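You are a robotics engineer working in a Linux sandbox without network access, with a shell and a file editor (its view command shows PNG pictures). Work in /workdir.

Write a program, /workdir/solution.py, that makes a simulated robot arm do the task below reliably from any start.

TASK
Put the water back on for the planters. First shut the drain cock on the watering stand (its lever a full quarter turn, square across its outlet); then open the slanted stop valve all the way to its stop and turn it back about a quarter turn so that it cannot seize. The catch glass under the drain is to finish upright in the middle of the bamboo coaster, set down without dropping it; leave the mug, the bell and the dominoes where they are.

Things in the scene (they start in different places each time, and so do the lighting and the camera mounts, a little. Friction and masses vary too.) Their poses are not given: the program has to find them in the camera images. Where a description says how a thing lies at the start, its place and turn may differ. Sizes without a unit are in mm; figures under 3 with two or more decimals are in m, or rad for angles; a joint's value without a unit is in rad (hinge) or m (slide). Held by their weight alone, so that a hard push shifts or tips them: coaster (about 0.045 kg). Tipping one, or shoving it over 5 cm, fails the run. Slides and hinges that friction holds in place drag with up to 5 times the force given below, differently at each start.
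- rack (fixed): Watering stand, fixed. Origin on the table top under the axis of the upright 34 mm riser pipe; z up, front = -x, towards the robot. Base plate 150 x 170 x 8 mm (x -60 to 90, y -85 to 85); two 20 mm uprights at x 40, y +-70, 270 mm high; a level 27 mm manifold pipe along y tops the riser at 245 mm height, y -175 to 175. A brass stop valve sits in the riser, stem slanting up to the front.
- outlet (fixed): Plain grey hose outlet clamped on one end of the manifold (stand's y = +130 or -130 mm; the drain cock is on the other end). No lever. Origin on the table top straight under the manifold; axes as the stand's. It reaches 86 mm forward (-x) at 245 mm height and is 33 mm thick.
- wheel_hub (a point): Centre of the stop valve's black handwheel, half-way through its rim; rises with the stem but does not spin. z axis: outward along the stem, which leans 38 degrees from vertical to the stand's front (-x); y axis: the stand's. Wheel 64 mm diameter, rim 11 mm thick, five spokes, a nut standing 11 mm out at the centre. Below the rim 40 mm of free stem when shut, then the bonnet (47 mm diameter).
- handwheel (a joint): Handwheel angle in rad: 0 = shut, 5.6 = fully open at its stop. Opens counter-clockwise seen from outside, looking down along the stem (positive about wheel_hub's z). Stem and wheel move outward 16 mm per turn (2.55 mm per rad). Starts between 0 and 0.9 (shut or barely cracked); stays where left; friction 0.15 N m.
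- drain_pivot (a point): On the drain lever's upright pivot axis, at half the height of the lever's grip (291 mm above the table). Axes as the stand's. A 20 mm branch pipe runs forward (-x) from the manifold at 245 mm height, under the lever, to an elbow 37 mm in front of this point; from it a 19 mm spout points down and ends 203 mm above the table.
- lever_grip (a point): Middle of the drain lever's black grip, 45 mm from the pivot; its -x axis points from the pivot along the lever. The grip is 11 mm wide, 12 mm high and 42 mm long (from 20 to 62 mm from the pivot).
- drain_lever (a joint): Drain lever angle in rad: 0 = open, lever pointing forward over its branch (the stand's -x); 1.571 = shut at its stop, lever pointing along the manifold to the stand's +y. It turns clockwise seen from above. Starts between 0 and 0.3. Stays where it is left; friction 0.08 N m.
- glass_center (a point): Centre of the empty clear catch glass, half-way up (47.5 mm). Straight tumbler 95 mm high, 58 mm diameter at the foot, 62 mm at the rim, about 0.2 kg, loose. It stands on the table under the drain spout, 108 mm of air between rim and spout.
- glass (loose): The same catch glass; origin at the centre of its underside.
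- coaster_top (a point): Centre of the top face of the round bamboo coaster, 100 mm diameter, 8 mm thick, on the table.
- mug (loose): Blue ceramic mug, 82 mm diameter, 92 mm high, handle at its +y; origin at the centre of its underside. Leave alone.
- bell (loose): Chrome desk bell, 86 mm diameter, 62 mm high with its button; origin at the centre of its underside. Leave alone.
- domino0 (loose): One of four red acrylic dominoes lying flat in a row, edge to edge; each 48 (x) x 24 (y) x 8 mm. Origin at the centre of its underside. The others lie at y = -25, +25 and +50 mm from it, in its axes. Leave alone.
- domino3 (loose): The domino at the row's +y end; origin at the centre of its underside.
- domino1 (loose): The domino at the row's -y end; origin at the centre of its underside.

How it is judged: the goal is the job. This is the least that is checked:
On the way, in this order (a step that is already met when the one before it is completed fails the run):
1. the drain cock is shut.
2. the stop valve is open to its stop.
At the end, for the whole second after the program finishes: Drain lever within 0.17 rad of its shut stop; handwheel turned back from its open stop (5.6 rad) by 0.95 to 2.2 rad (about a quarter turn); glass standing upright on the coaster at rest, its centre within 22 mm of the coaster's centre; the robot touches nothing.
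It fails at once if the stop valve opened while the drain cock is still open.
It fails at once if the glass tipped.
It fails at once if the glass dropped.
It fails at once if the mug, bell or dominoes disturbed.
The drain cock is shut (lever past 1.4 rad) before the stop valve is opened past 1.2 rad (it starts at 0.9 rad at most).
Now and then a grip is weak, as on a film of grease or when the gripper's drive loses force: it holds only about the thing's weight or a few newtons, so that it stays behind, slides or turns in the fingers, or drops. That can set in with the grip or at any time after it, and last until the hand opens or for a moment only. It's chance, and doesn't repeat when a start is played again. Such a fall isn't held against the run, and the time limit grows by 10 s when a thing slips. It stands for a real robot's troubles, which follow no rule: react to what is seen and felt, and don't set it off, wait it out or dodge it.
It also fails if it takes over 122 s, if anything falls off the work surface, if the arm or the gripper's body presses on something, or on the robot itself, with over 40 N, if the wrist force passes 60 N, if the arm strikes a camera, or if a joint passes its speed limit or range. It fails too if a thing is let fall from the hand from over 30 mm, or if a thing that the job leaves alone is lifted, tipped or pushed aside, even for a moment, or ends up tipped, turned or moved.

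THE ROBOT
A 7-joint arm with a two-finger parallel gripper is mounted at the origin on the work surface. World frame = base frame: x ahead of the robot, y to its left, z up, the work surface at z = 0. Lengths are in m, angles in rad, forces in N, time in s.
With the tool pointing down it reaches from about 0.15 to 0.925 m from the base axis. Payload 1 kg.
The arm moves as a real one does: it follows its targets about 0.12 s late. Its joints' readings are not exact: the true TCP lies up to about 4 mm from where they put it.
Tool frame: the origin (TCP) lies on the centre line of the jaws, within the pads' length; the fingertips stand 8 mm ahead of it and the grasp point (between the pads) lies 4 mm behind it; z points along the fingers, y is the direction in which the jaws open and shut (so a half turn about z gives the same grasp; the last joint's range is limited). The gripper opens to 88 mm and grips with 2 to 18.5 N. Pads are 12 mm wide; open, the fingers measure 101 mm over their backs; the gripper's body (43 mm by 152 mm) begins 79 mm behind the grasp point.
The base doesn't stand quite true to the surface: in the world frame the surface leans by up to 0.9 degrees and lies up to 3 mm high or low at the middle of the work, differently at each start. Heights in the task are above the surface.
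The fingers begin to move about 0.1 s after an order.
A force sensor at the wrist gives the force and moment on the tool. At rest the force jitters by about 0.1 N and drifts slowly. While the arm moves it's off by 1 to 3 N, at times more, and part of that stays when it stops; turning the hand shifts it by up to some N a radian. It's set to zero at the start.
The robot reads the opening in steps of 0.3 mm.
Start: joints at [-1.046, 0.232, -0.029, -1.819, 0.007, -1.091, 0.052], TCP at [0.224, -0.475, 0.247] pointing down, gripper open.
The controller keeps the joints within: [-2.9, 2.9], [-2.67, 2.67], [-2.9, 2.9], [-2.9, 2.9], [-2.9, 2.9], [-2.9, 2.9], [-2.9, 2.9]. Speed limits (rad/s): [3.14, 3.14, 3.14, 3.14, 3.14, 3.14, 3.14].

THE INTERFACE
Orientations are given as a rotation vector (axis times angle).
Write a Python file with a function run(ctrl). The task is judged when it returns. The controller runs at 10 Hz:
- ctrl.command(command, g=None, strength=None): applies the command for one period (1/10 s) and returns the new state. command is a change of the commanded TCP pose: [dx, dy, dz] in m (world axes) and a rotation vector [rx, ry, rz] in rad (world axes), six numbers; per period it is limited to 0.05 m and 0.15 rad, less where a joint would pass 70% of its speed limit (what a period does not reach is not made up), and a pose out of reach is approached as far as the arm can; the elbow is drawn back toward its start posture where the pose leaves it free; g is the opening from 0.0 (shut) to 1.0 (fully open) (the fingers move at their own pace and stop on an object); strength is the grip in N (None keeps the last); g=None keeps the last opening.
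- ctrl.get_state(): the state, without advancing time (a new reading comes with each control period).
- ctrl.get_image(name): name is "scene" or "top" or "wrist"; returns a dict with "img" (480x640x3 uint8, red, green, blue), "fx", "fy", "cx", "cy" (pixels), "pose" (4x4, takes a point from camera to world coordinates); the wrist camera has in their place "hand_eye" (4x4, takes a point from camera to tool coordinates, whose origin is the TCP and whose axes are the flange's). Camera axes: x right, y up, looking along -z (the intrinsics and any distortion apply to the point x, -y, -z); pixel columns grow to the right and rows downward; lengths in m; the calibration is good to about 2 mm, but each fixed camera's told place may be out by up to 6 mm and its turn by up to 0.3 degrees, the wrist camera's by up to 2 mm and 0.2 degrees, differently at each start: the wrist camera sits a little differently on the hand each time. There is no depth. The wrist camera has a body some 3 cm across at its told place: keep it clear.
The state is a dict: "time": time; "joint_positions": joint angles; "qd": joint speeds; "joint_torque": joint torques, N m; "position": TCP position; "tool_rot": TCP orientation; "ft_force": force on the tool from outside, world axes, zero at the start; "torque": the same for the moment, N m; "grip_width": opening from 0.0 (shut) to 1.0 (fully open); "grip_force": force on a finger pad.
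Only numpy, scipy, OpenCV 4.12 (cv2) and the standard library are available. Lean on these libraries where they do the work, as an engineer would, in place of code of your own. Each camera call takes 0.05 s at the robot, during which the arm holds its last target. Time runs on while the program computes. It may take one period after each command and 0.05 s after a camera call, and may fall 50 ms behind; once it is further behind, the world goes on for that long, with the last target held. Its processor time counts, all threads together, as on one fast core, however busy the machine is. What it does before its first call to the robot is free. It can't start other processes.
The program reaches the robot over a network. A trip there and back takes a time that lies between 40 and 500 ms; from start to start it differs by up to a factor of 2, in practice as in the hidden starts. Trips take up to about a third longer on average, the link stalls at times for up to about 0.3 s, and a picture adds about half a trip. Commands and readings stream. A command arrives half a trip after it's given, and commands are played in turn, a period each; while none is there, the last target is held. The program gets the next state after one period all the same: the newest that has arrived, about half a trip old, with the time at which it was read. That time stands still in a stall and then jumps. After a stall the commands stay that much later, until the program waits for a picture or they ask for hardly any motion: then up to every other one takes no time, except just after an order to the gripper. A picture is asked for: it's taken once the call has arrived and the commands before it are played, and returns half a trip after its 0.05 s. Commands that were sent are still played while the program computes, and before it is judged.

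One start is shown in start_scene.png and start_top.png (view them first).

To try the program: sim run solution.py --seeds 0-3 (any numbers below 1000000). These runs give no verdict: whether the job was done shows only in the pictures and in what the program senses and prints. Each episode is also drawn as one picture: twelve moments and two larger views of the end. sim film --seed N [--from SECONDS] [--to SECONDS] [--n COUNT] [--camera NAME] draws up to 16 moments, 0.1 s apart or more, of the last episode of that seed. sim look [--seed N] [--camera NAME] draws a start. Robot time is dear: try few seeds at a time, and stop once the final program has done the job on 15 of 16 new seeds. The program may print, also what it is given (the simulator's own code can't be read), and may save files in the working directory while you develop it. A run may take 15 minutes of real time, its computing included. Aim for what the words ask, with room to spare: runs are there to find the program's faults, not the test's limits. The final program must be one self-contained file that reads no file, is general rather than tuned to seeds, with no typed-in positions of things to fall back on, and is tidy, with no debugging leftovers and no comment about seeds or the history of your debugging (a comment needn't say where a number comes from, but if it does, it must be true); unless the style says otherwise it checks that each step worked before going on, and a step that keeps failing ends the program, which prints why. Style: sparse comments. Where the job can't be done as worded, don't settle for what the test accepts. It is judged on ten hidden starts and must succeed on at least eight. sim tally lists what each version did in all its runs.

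View /workdir/start_scene.png

View /workdir/start_top.png

```bash
cd /workdir; ls -la; sim --help; sim run --help; sim look --help; sim film --help; nproc; python3 -c "import cv2,scipy,numpy;print(cv2.__version__,scipy.__version__,numpy.__version__)"
```

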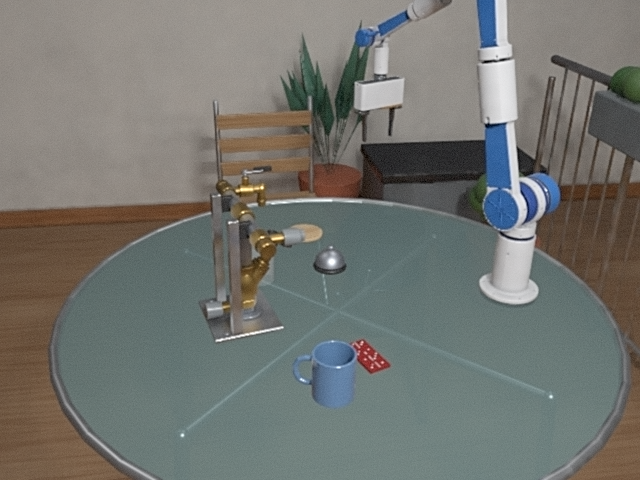

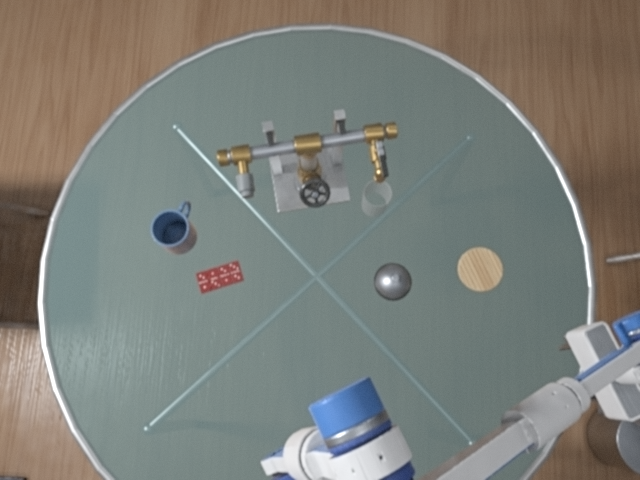

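```text
total 812
drwxr-xr-x  3 agent agent   4096 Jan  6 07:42 .
drwxr-xr-x 23 root  root    4096 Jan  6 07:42 ..
drwxr-xr-x  2 agent agent   4096 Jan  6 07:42 pics
-rw-r--r--  1 agent agent 445966 Jan  1  1970 start_scene.png
-rw-r--r--  1 agent agent 370105 Jan  1  1970 start_top.png
usage: sim [-h] {run,look,film,tally} ...

positional arguments:
  {run,look,film,tally}

options:
  -h, --help            show this help message and exit
usage: sim run [-h] [--seeds SEEDS] [--film] program

positional arguments:
  program

options:
  -h, --help     show this help message and exit
  --seeds SEEDS
  --film
usage: sim look [-h] [--seed SEED] [--camera CAMERA]

options:
  -h, --help       show this help message and exit
  --seed SEED
  --camera CAMERA
usage: sim film [-h] [--seed SEED] [--from START] [--to STOP] [--n N]
                [--camera CAMERA]

options:
  -h, --help       show this help message and exit
  --seed SEED
  --from START
  --to STOP
  --n N
  --camera CAMERA
4
4.12.0 1.16.1 2.3.5
```

```bash
cd /workdir; for s in 1 2 3 4 5 6; do sim look --seed $s --camera top; sim look --seed $s --camera scene; done; sim look --seed 1 --camera wrist; ls pics; sim tally
```

```text
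picture: /workdir/pics/look_1.png
picture: /workdir/pics/look_2.png
picture: /workdir/pics/look_3.png
picture: /workdir/pics/look_4.png
picture: /workdir/pics/look_5.png
picture: /workdir/pics/look_6.png
picture: /workdir/pics/look_7.png
picture: /workdir/pics/look_8.png
picture: /workdir/pics/look_9.png
picture: /workdir/pics/look_10.png
picture: /workdir/pics/look_11.png
picture: /workdir/pics/look_12.png
picture: /workdir/pics/look_13.png
look_1.png
look_10.png
look_11.png
look_12.png
look_13.png
look_2.png
look_3.png
look_4.png
look_5.png
look_6.png
look_7.png
look_8.png
look_9.png
no runs yet
```

```bash
cd /workdir; python3 -c "
import cv2,numpy as np
I=[cv2.imread(f'pics/look_{i}.png') for i in range(1,14)]
print(I[0].shape)
t=I[0:12:2];s=I[1:12:2]
cv2.imwrite('t.png',np.vstack([np.hstack(t[:3]),np.hstack(t[3:])]))
cv2.imwrite('s.png',np.vstack([np.hstack(s[:3]),np.hstack(s[3:])]))
"
```

View /workdir/t.png

View /workdir/s.png

View /workdir/pics/look_13.png

```text
(480, 640, 3)
```

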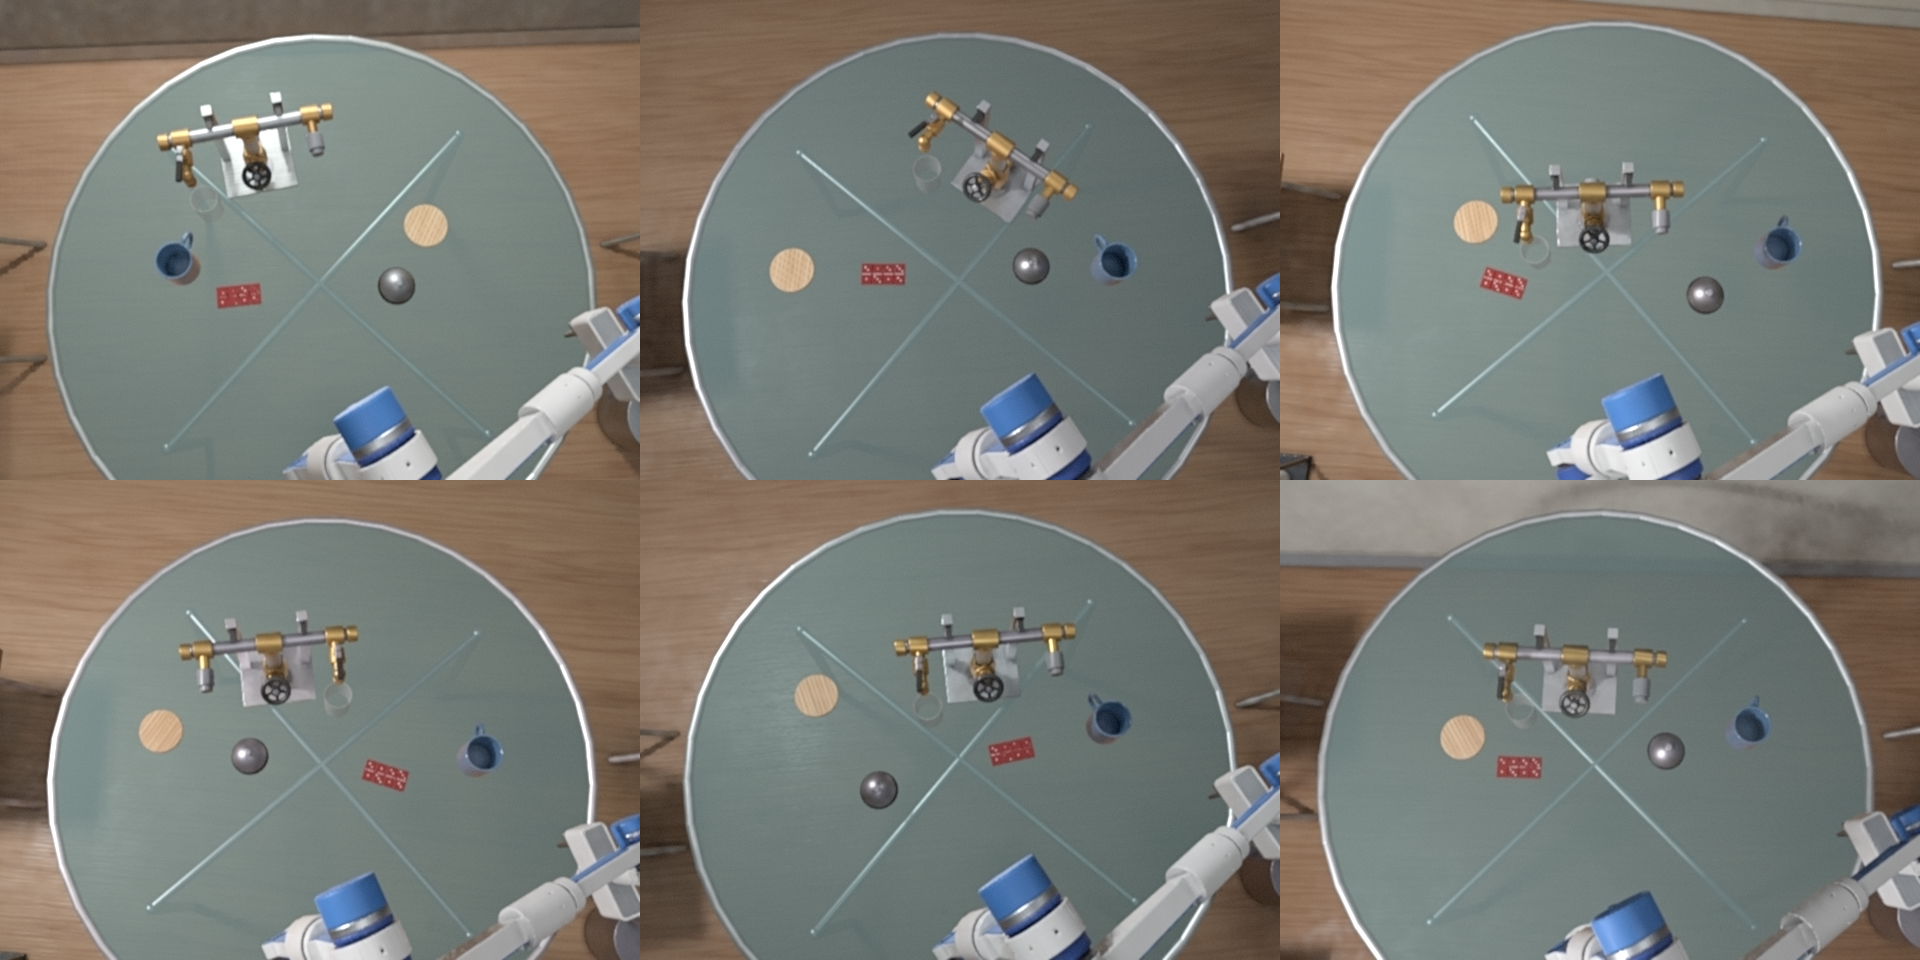

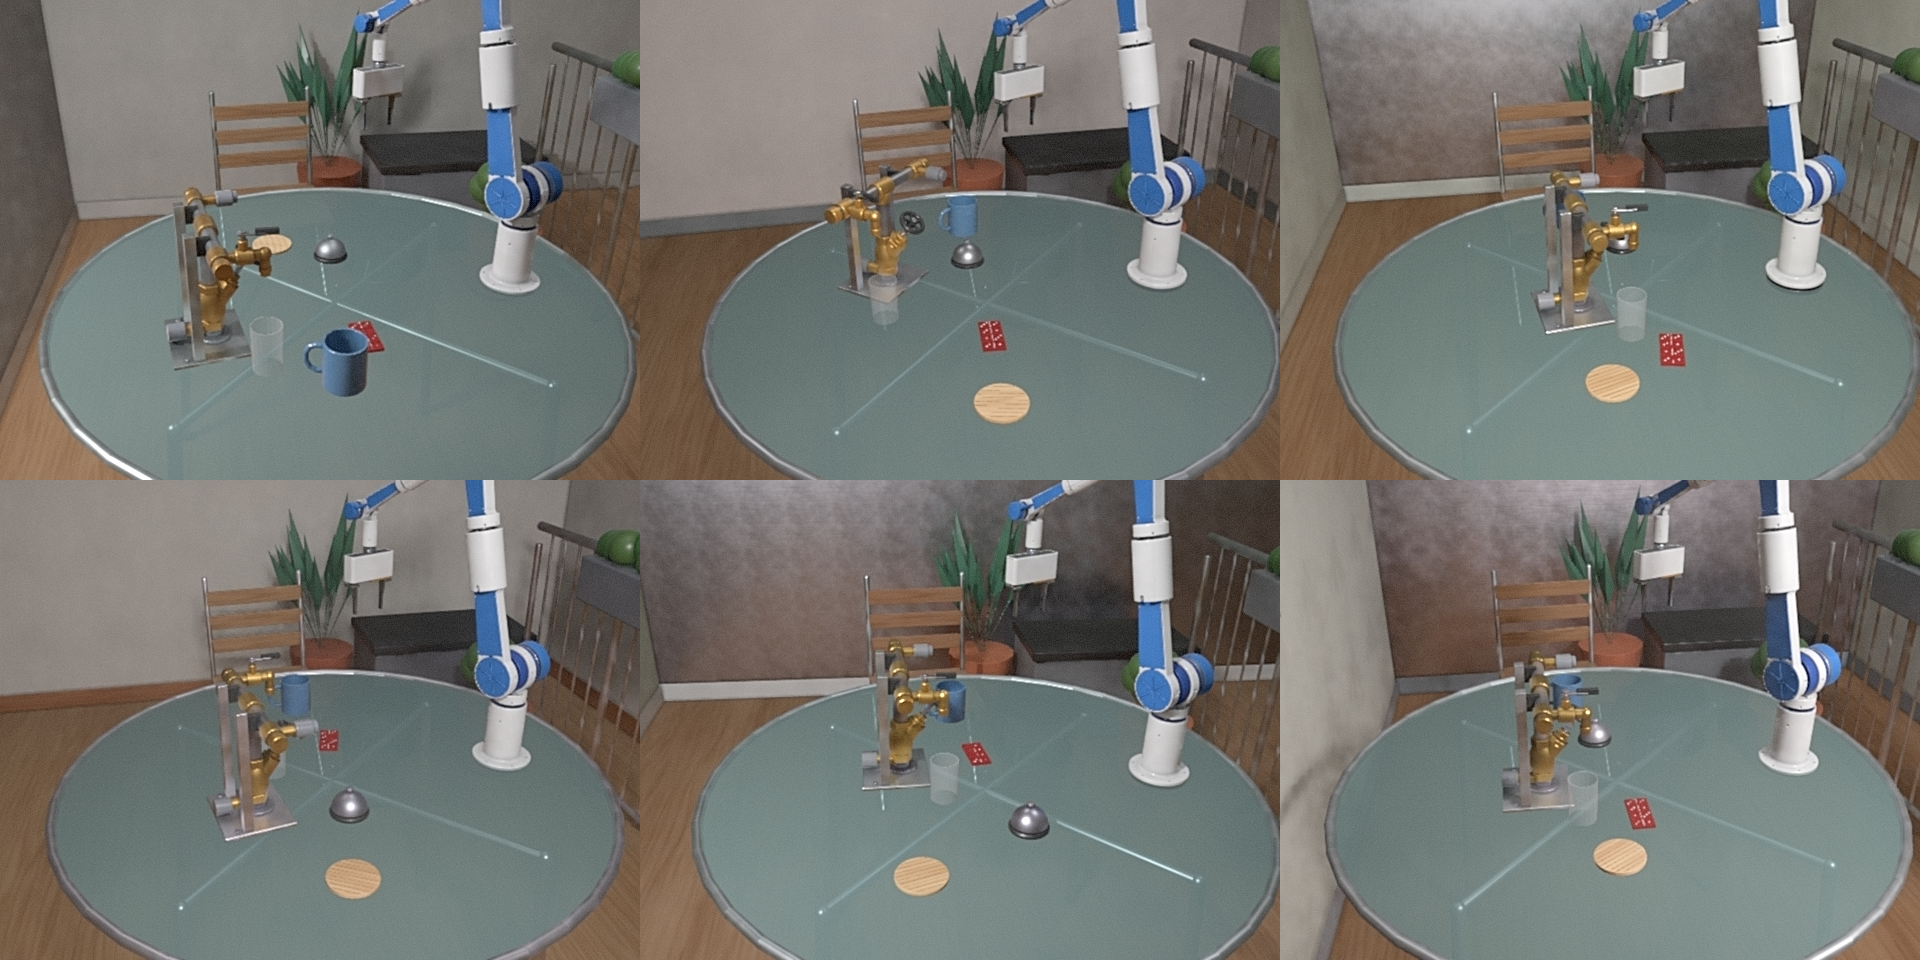

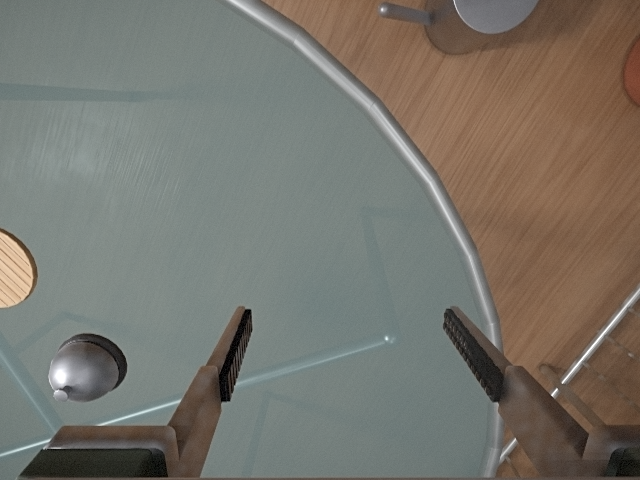

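```bash
mkdir -p /workdir/dev /workdir/data; cd /workdir; cat > dev/probe1.py <<'E'
import numpy as np, pickle, time
from scipy.spatial.transform import Rotation as Rot
def run(ctrl):
    log=[];ims=[]
    s=ctrl.get_state(); print(s)
    def snap(n):
        t0=ctrl.get_state()['time']
        im=ctrl.get_image(n); st=ctrl.get_state(); ims.append((n,im,st)); print(n,t0,st['time'])
        return im
    for n in('top','scene','wrist'):
        im=snap(n); print({k:v for k,v in im.items() if k!='img'})
    p=np.array(s['position']);R=Rot.from_rotvec(s['tool_rot']); print(R.as_matrix())
    def go(p1,R1,n):
        nonlocal p,R
        dp=(np.array(p1)-p)/n; dr=(R1*R.inv()).as_rotvec()/n
        for i in range(n):
            st=ctrl.command(np.r_[dp,dr]); log.append((st,p+dp*(i+1),(Rot.from_rotvec(dr*(i+1))*R).as_rotvec()))
        p=np.array(p1);R=R1
        for i in range(8):
            st=ctrl.command(np.zeros(6)); log.append((st,p,R.as_rotvec()))
        print(st['time'],st['position']-p,st['joint_positions'].round(2) if hasattr(st['joint_positions'],'round') else st['joint_positions'],st['ft_force'])
        snap('wrist')
    R0=R
    go([0.25,-0.4,0.42],R0,10)
    R1=Rot.from_rotvec([0,0,1.05])*R0
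    go([0.38,0,0.42],R1,20)
    R2=Rot.from_rotvec([0,-0.66,0])*R1
    go([0.38,0,0.38],R2,10)
    snap('scene')
    go([0.34,-0.1,0.38],Rot.from_rotvec([0.4,0,0])*R2*Rot.from_rotvec([0,0,0.8]),12)
    go([0.34,0.1,0.38],Rot.from_rotvec([-0.4,0,0])*R2*Rot.from_rotvec([0,0,-0.8]),22)
    pickle.dump((log,ims),open('data/probe1.pkl','wb'))
E
sim run dev/probe1.py --seeds 0
```

```text
seed 0: ran (16.23 s)
  peaks (forces smoothed over 0.04 s; joint_speed as a share of its limit): {'wrist_N': 0.77, 'joint_speed': 0.26}
  printed:
    {'time': 0.0, 'joint_positions': array([-1.04550076,  0.23150883, -0.02861968, -1.82031469,  0.00759702,
           -1.09104864,  0.05210959]), 'qd': array([-1.37478979e-03, -6.36697695e-04, -9.71717935e-04, -2.05378945e-04,
            5.05307209e-04,  1.53843807e-03,  7.05419766e-05]), 'joint_torque': array([ -0.08294971, -13.02273075,  -0.36738038,   5.85140761,
            -0.22932121,   0.03259575,   0.02766334]), 'position': array([ 0.22431627, -0.47410295,  0.24612203]), 'tool_rot': array([-2.65359733e+00,  1.68031874e+00,  1.48032884e-03]), 'ft_force': array([0., 0., 0.]), 'torque': array([-0.00330733, -0.0021393 , -0.00497474]), 'grip_force': 0.0, 'grip_width': 1.0014185201997277}
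    top 0.0 0.2583
    {'fx': 617.9781235063276, 'fy': 617.9781235063276, 'cx': 322.50591382331515, 'cy': 237.0128003806705, 'pose': array([[-0.0230843 ,  0.97431266, -0.22401331,  0.20249335],
           [-0.9996773 , -0.0248725 , -0.00516373, -0.02160578],
           [-0.01060286,  0.22382181,  0.97457241,  1.37508018],
           [ 0.        ,  0.        ,  0.        ,  1.        ]])}
    scene 0.2583 0.6167
    {'fx': 656.051228453174, 'fy': 656.051228453174, 'cx': 317.3017250459652, 'cy': 226.3753966668927, 'pose': array([[-0.98772164, -0.06204438,  0.14337521,  0.66567873],
           [ 0.155922  , -0.44855849,  0.88004751,  1.26936211],
           [ 0.00971017,  0.89159732,  0.45272501,  0.82375091],
           [ 0.        ,  0.        ,  0.        ,  1.        ]])}
    wrist 0.6167 1.0333
    {'fx': 354.52544396769366, 'fy': 354.52544396769366, 'cx': 313.45678007103135, 'cy': 245.1539151296963, 'hand_eye': array([[-1.84861369e-04,  9.53933000e-01,  3.00019663e-01,
             8.02373390e-02],
           [ 9.99999618e-01,  4.32477388e-04, -7.58927439e-04,
            -1.68393852e-02],
           [-8.53717649e-04,  3.00019408e-01, -9.53932716e-01,
            -1.39621598e-01],
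           [ 0.00000000e+00,  0.00000000e+00,  0.00000000e+00,
             1.00000000e+00]])}
    [[ 4.27580743e-01 -9.03977069e-01 -4.08731037e-04]
     [-9.03976386e-01 -4.27580924e-01  1.11648403e-03]
     [-1.18404156e-03 -1.07903867e-04 -9.99999293e-01]]
    2.8417 [ 4.33598954e-04 -2.73796313e-05  6.30731902e-04] [-0.95  0.03  0.01 -1.65 -0.   -1.46  0.18] [ 0.07564594 -0.03542553 -0.16418689]
    wrist 2.8417 3.25
    6.0583 [-8.46165365e-05 -5.63621287e-04  3.23107562e-04] [-0.22 -0.18  0.25 -1.85  0.05 -1.47  0.1 ] [-1.1674697  -0.35606863 -0.03828512]
    wrist 6.0583 6.4333
    8.25 [ 0.00050117 -0.00049615  0.00060444] [-0.02 -0.49  0.1  -2.26 -0.01 -0.71  0.17] [-0.9202962  -0.51216515 -0.39101274]
    wrist 8.25 8.625
    scene 8.625 9.025
    11.025 [-3.68625885e-05 -6.08581350e-04  2.64982958e-04] [-0.04 -0.4  -0.45 -2.14  0.53 -0.96  0.3 ] [-0.28564043  0.14141988  0.59087267]
    wrist 11.025 11.4167
    14.4333 [ 0.00013419 -0.00045035  0.00039196] [ 0.23 -0.48  0.47 -2.33 -0.57 -0.98  0.09] [-1.20484902 -1.87698079 -0.94371126]
    wrist 14.4333 14.8333
seed 0 drawn, picture: /workdir/pics/film_1_0.png
1 run
```

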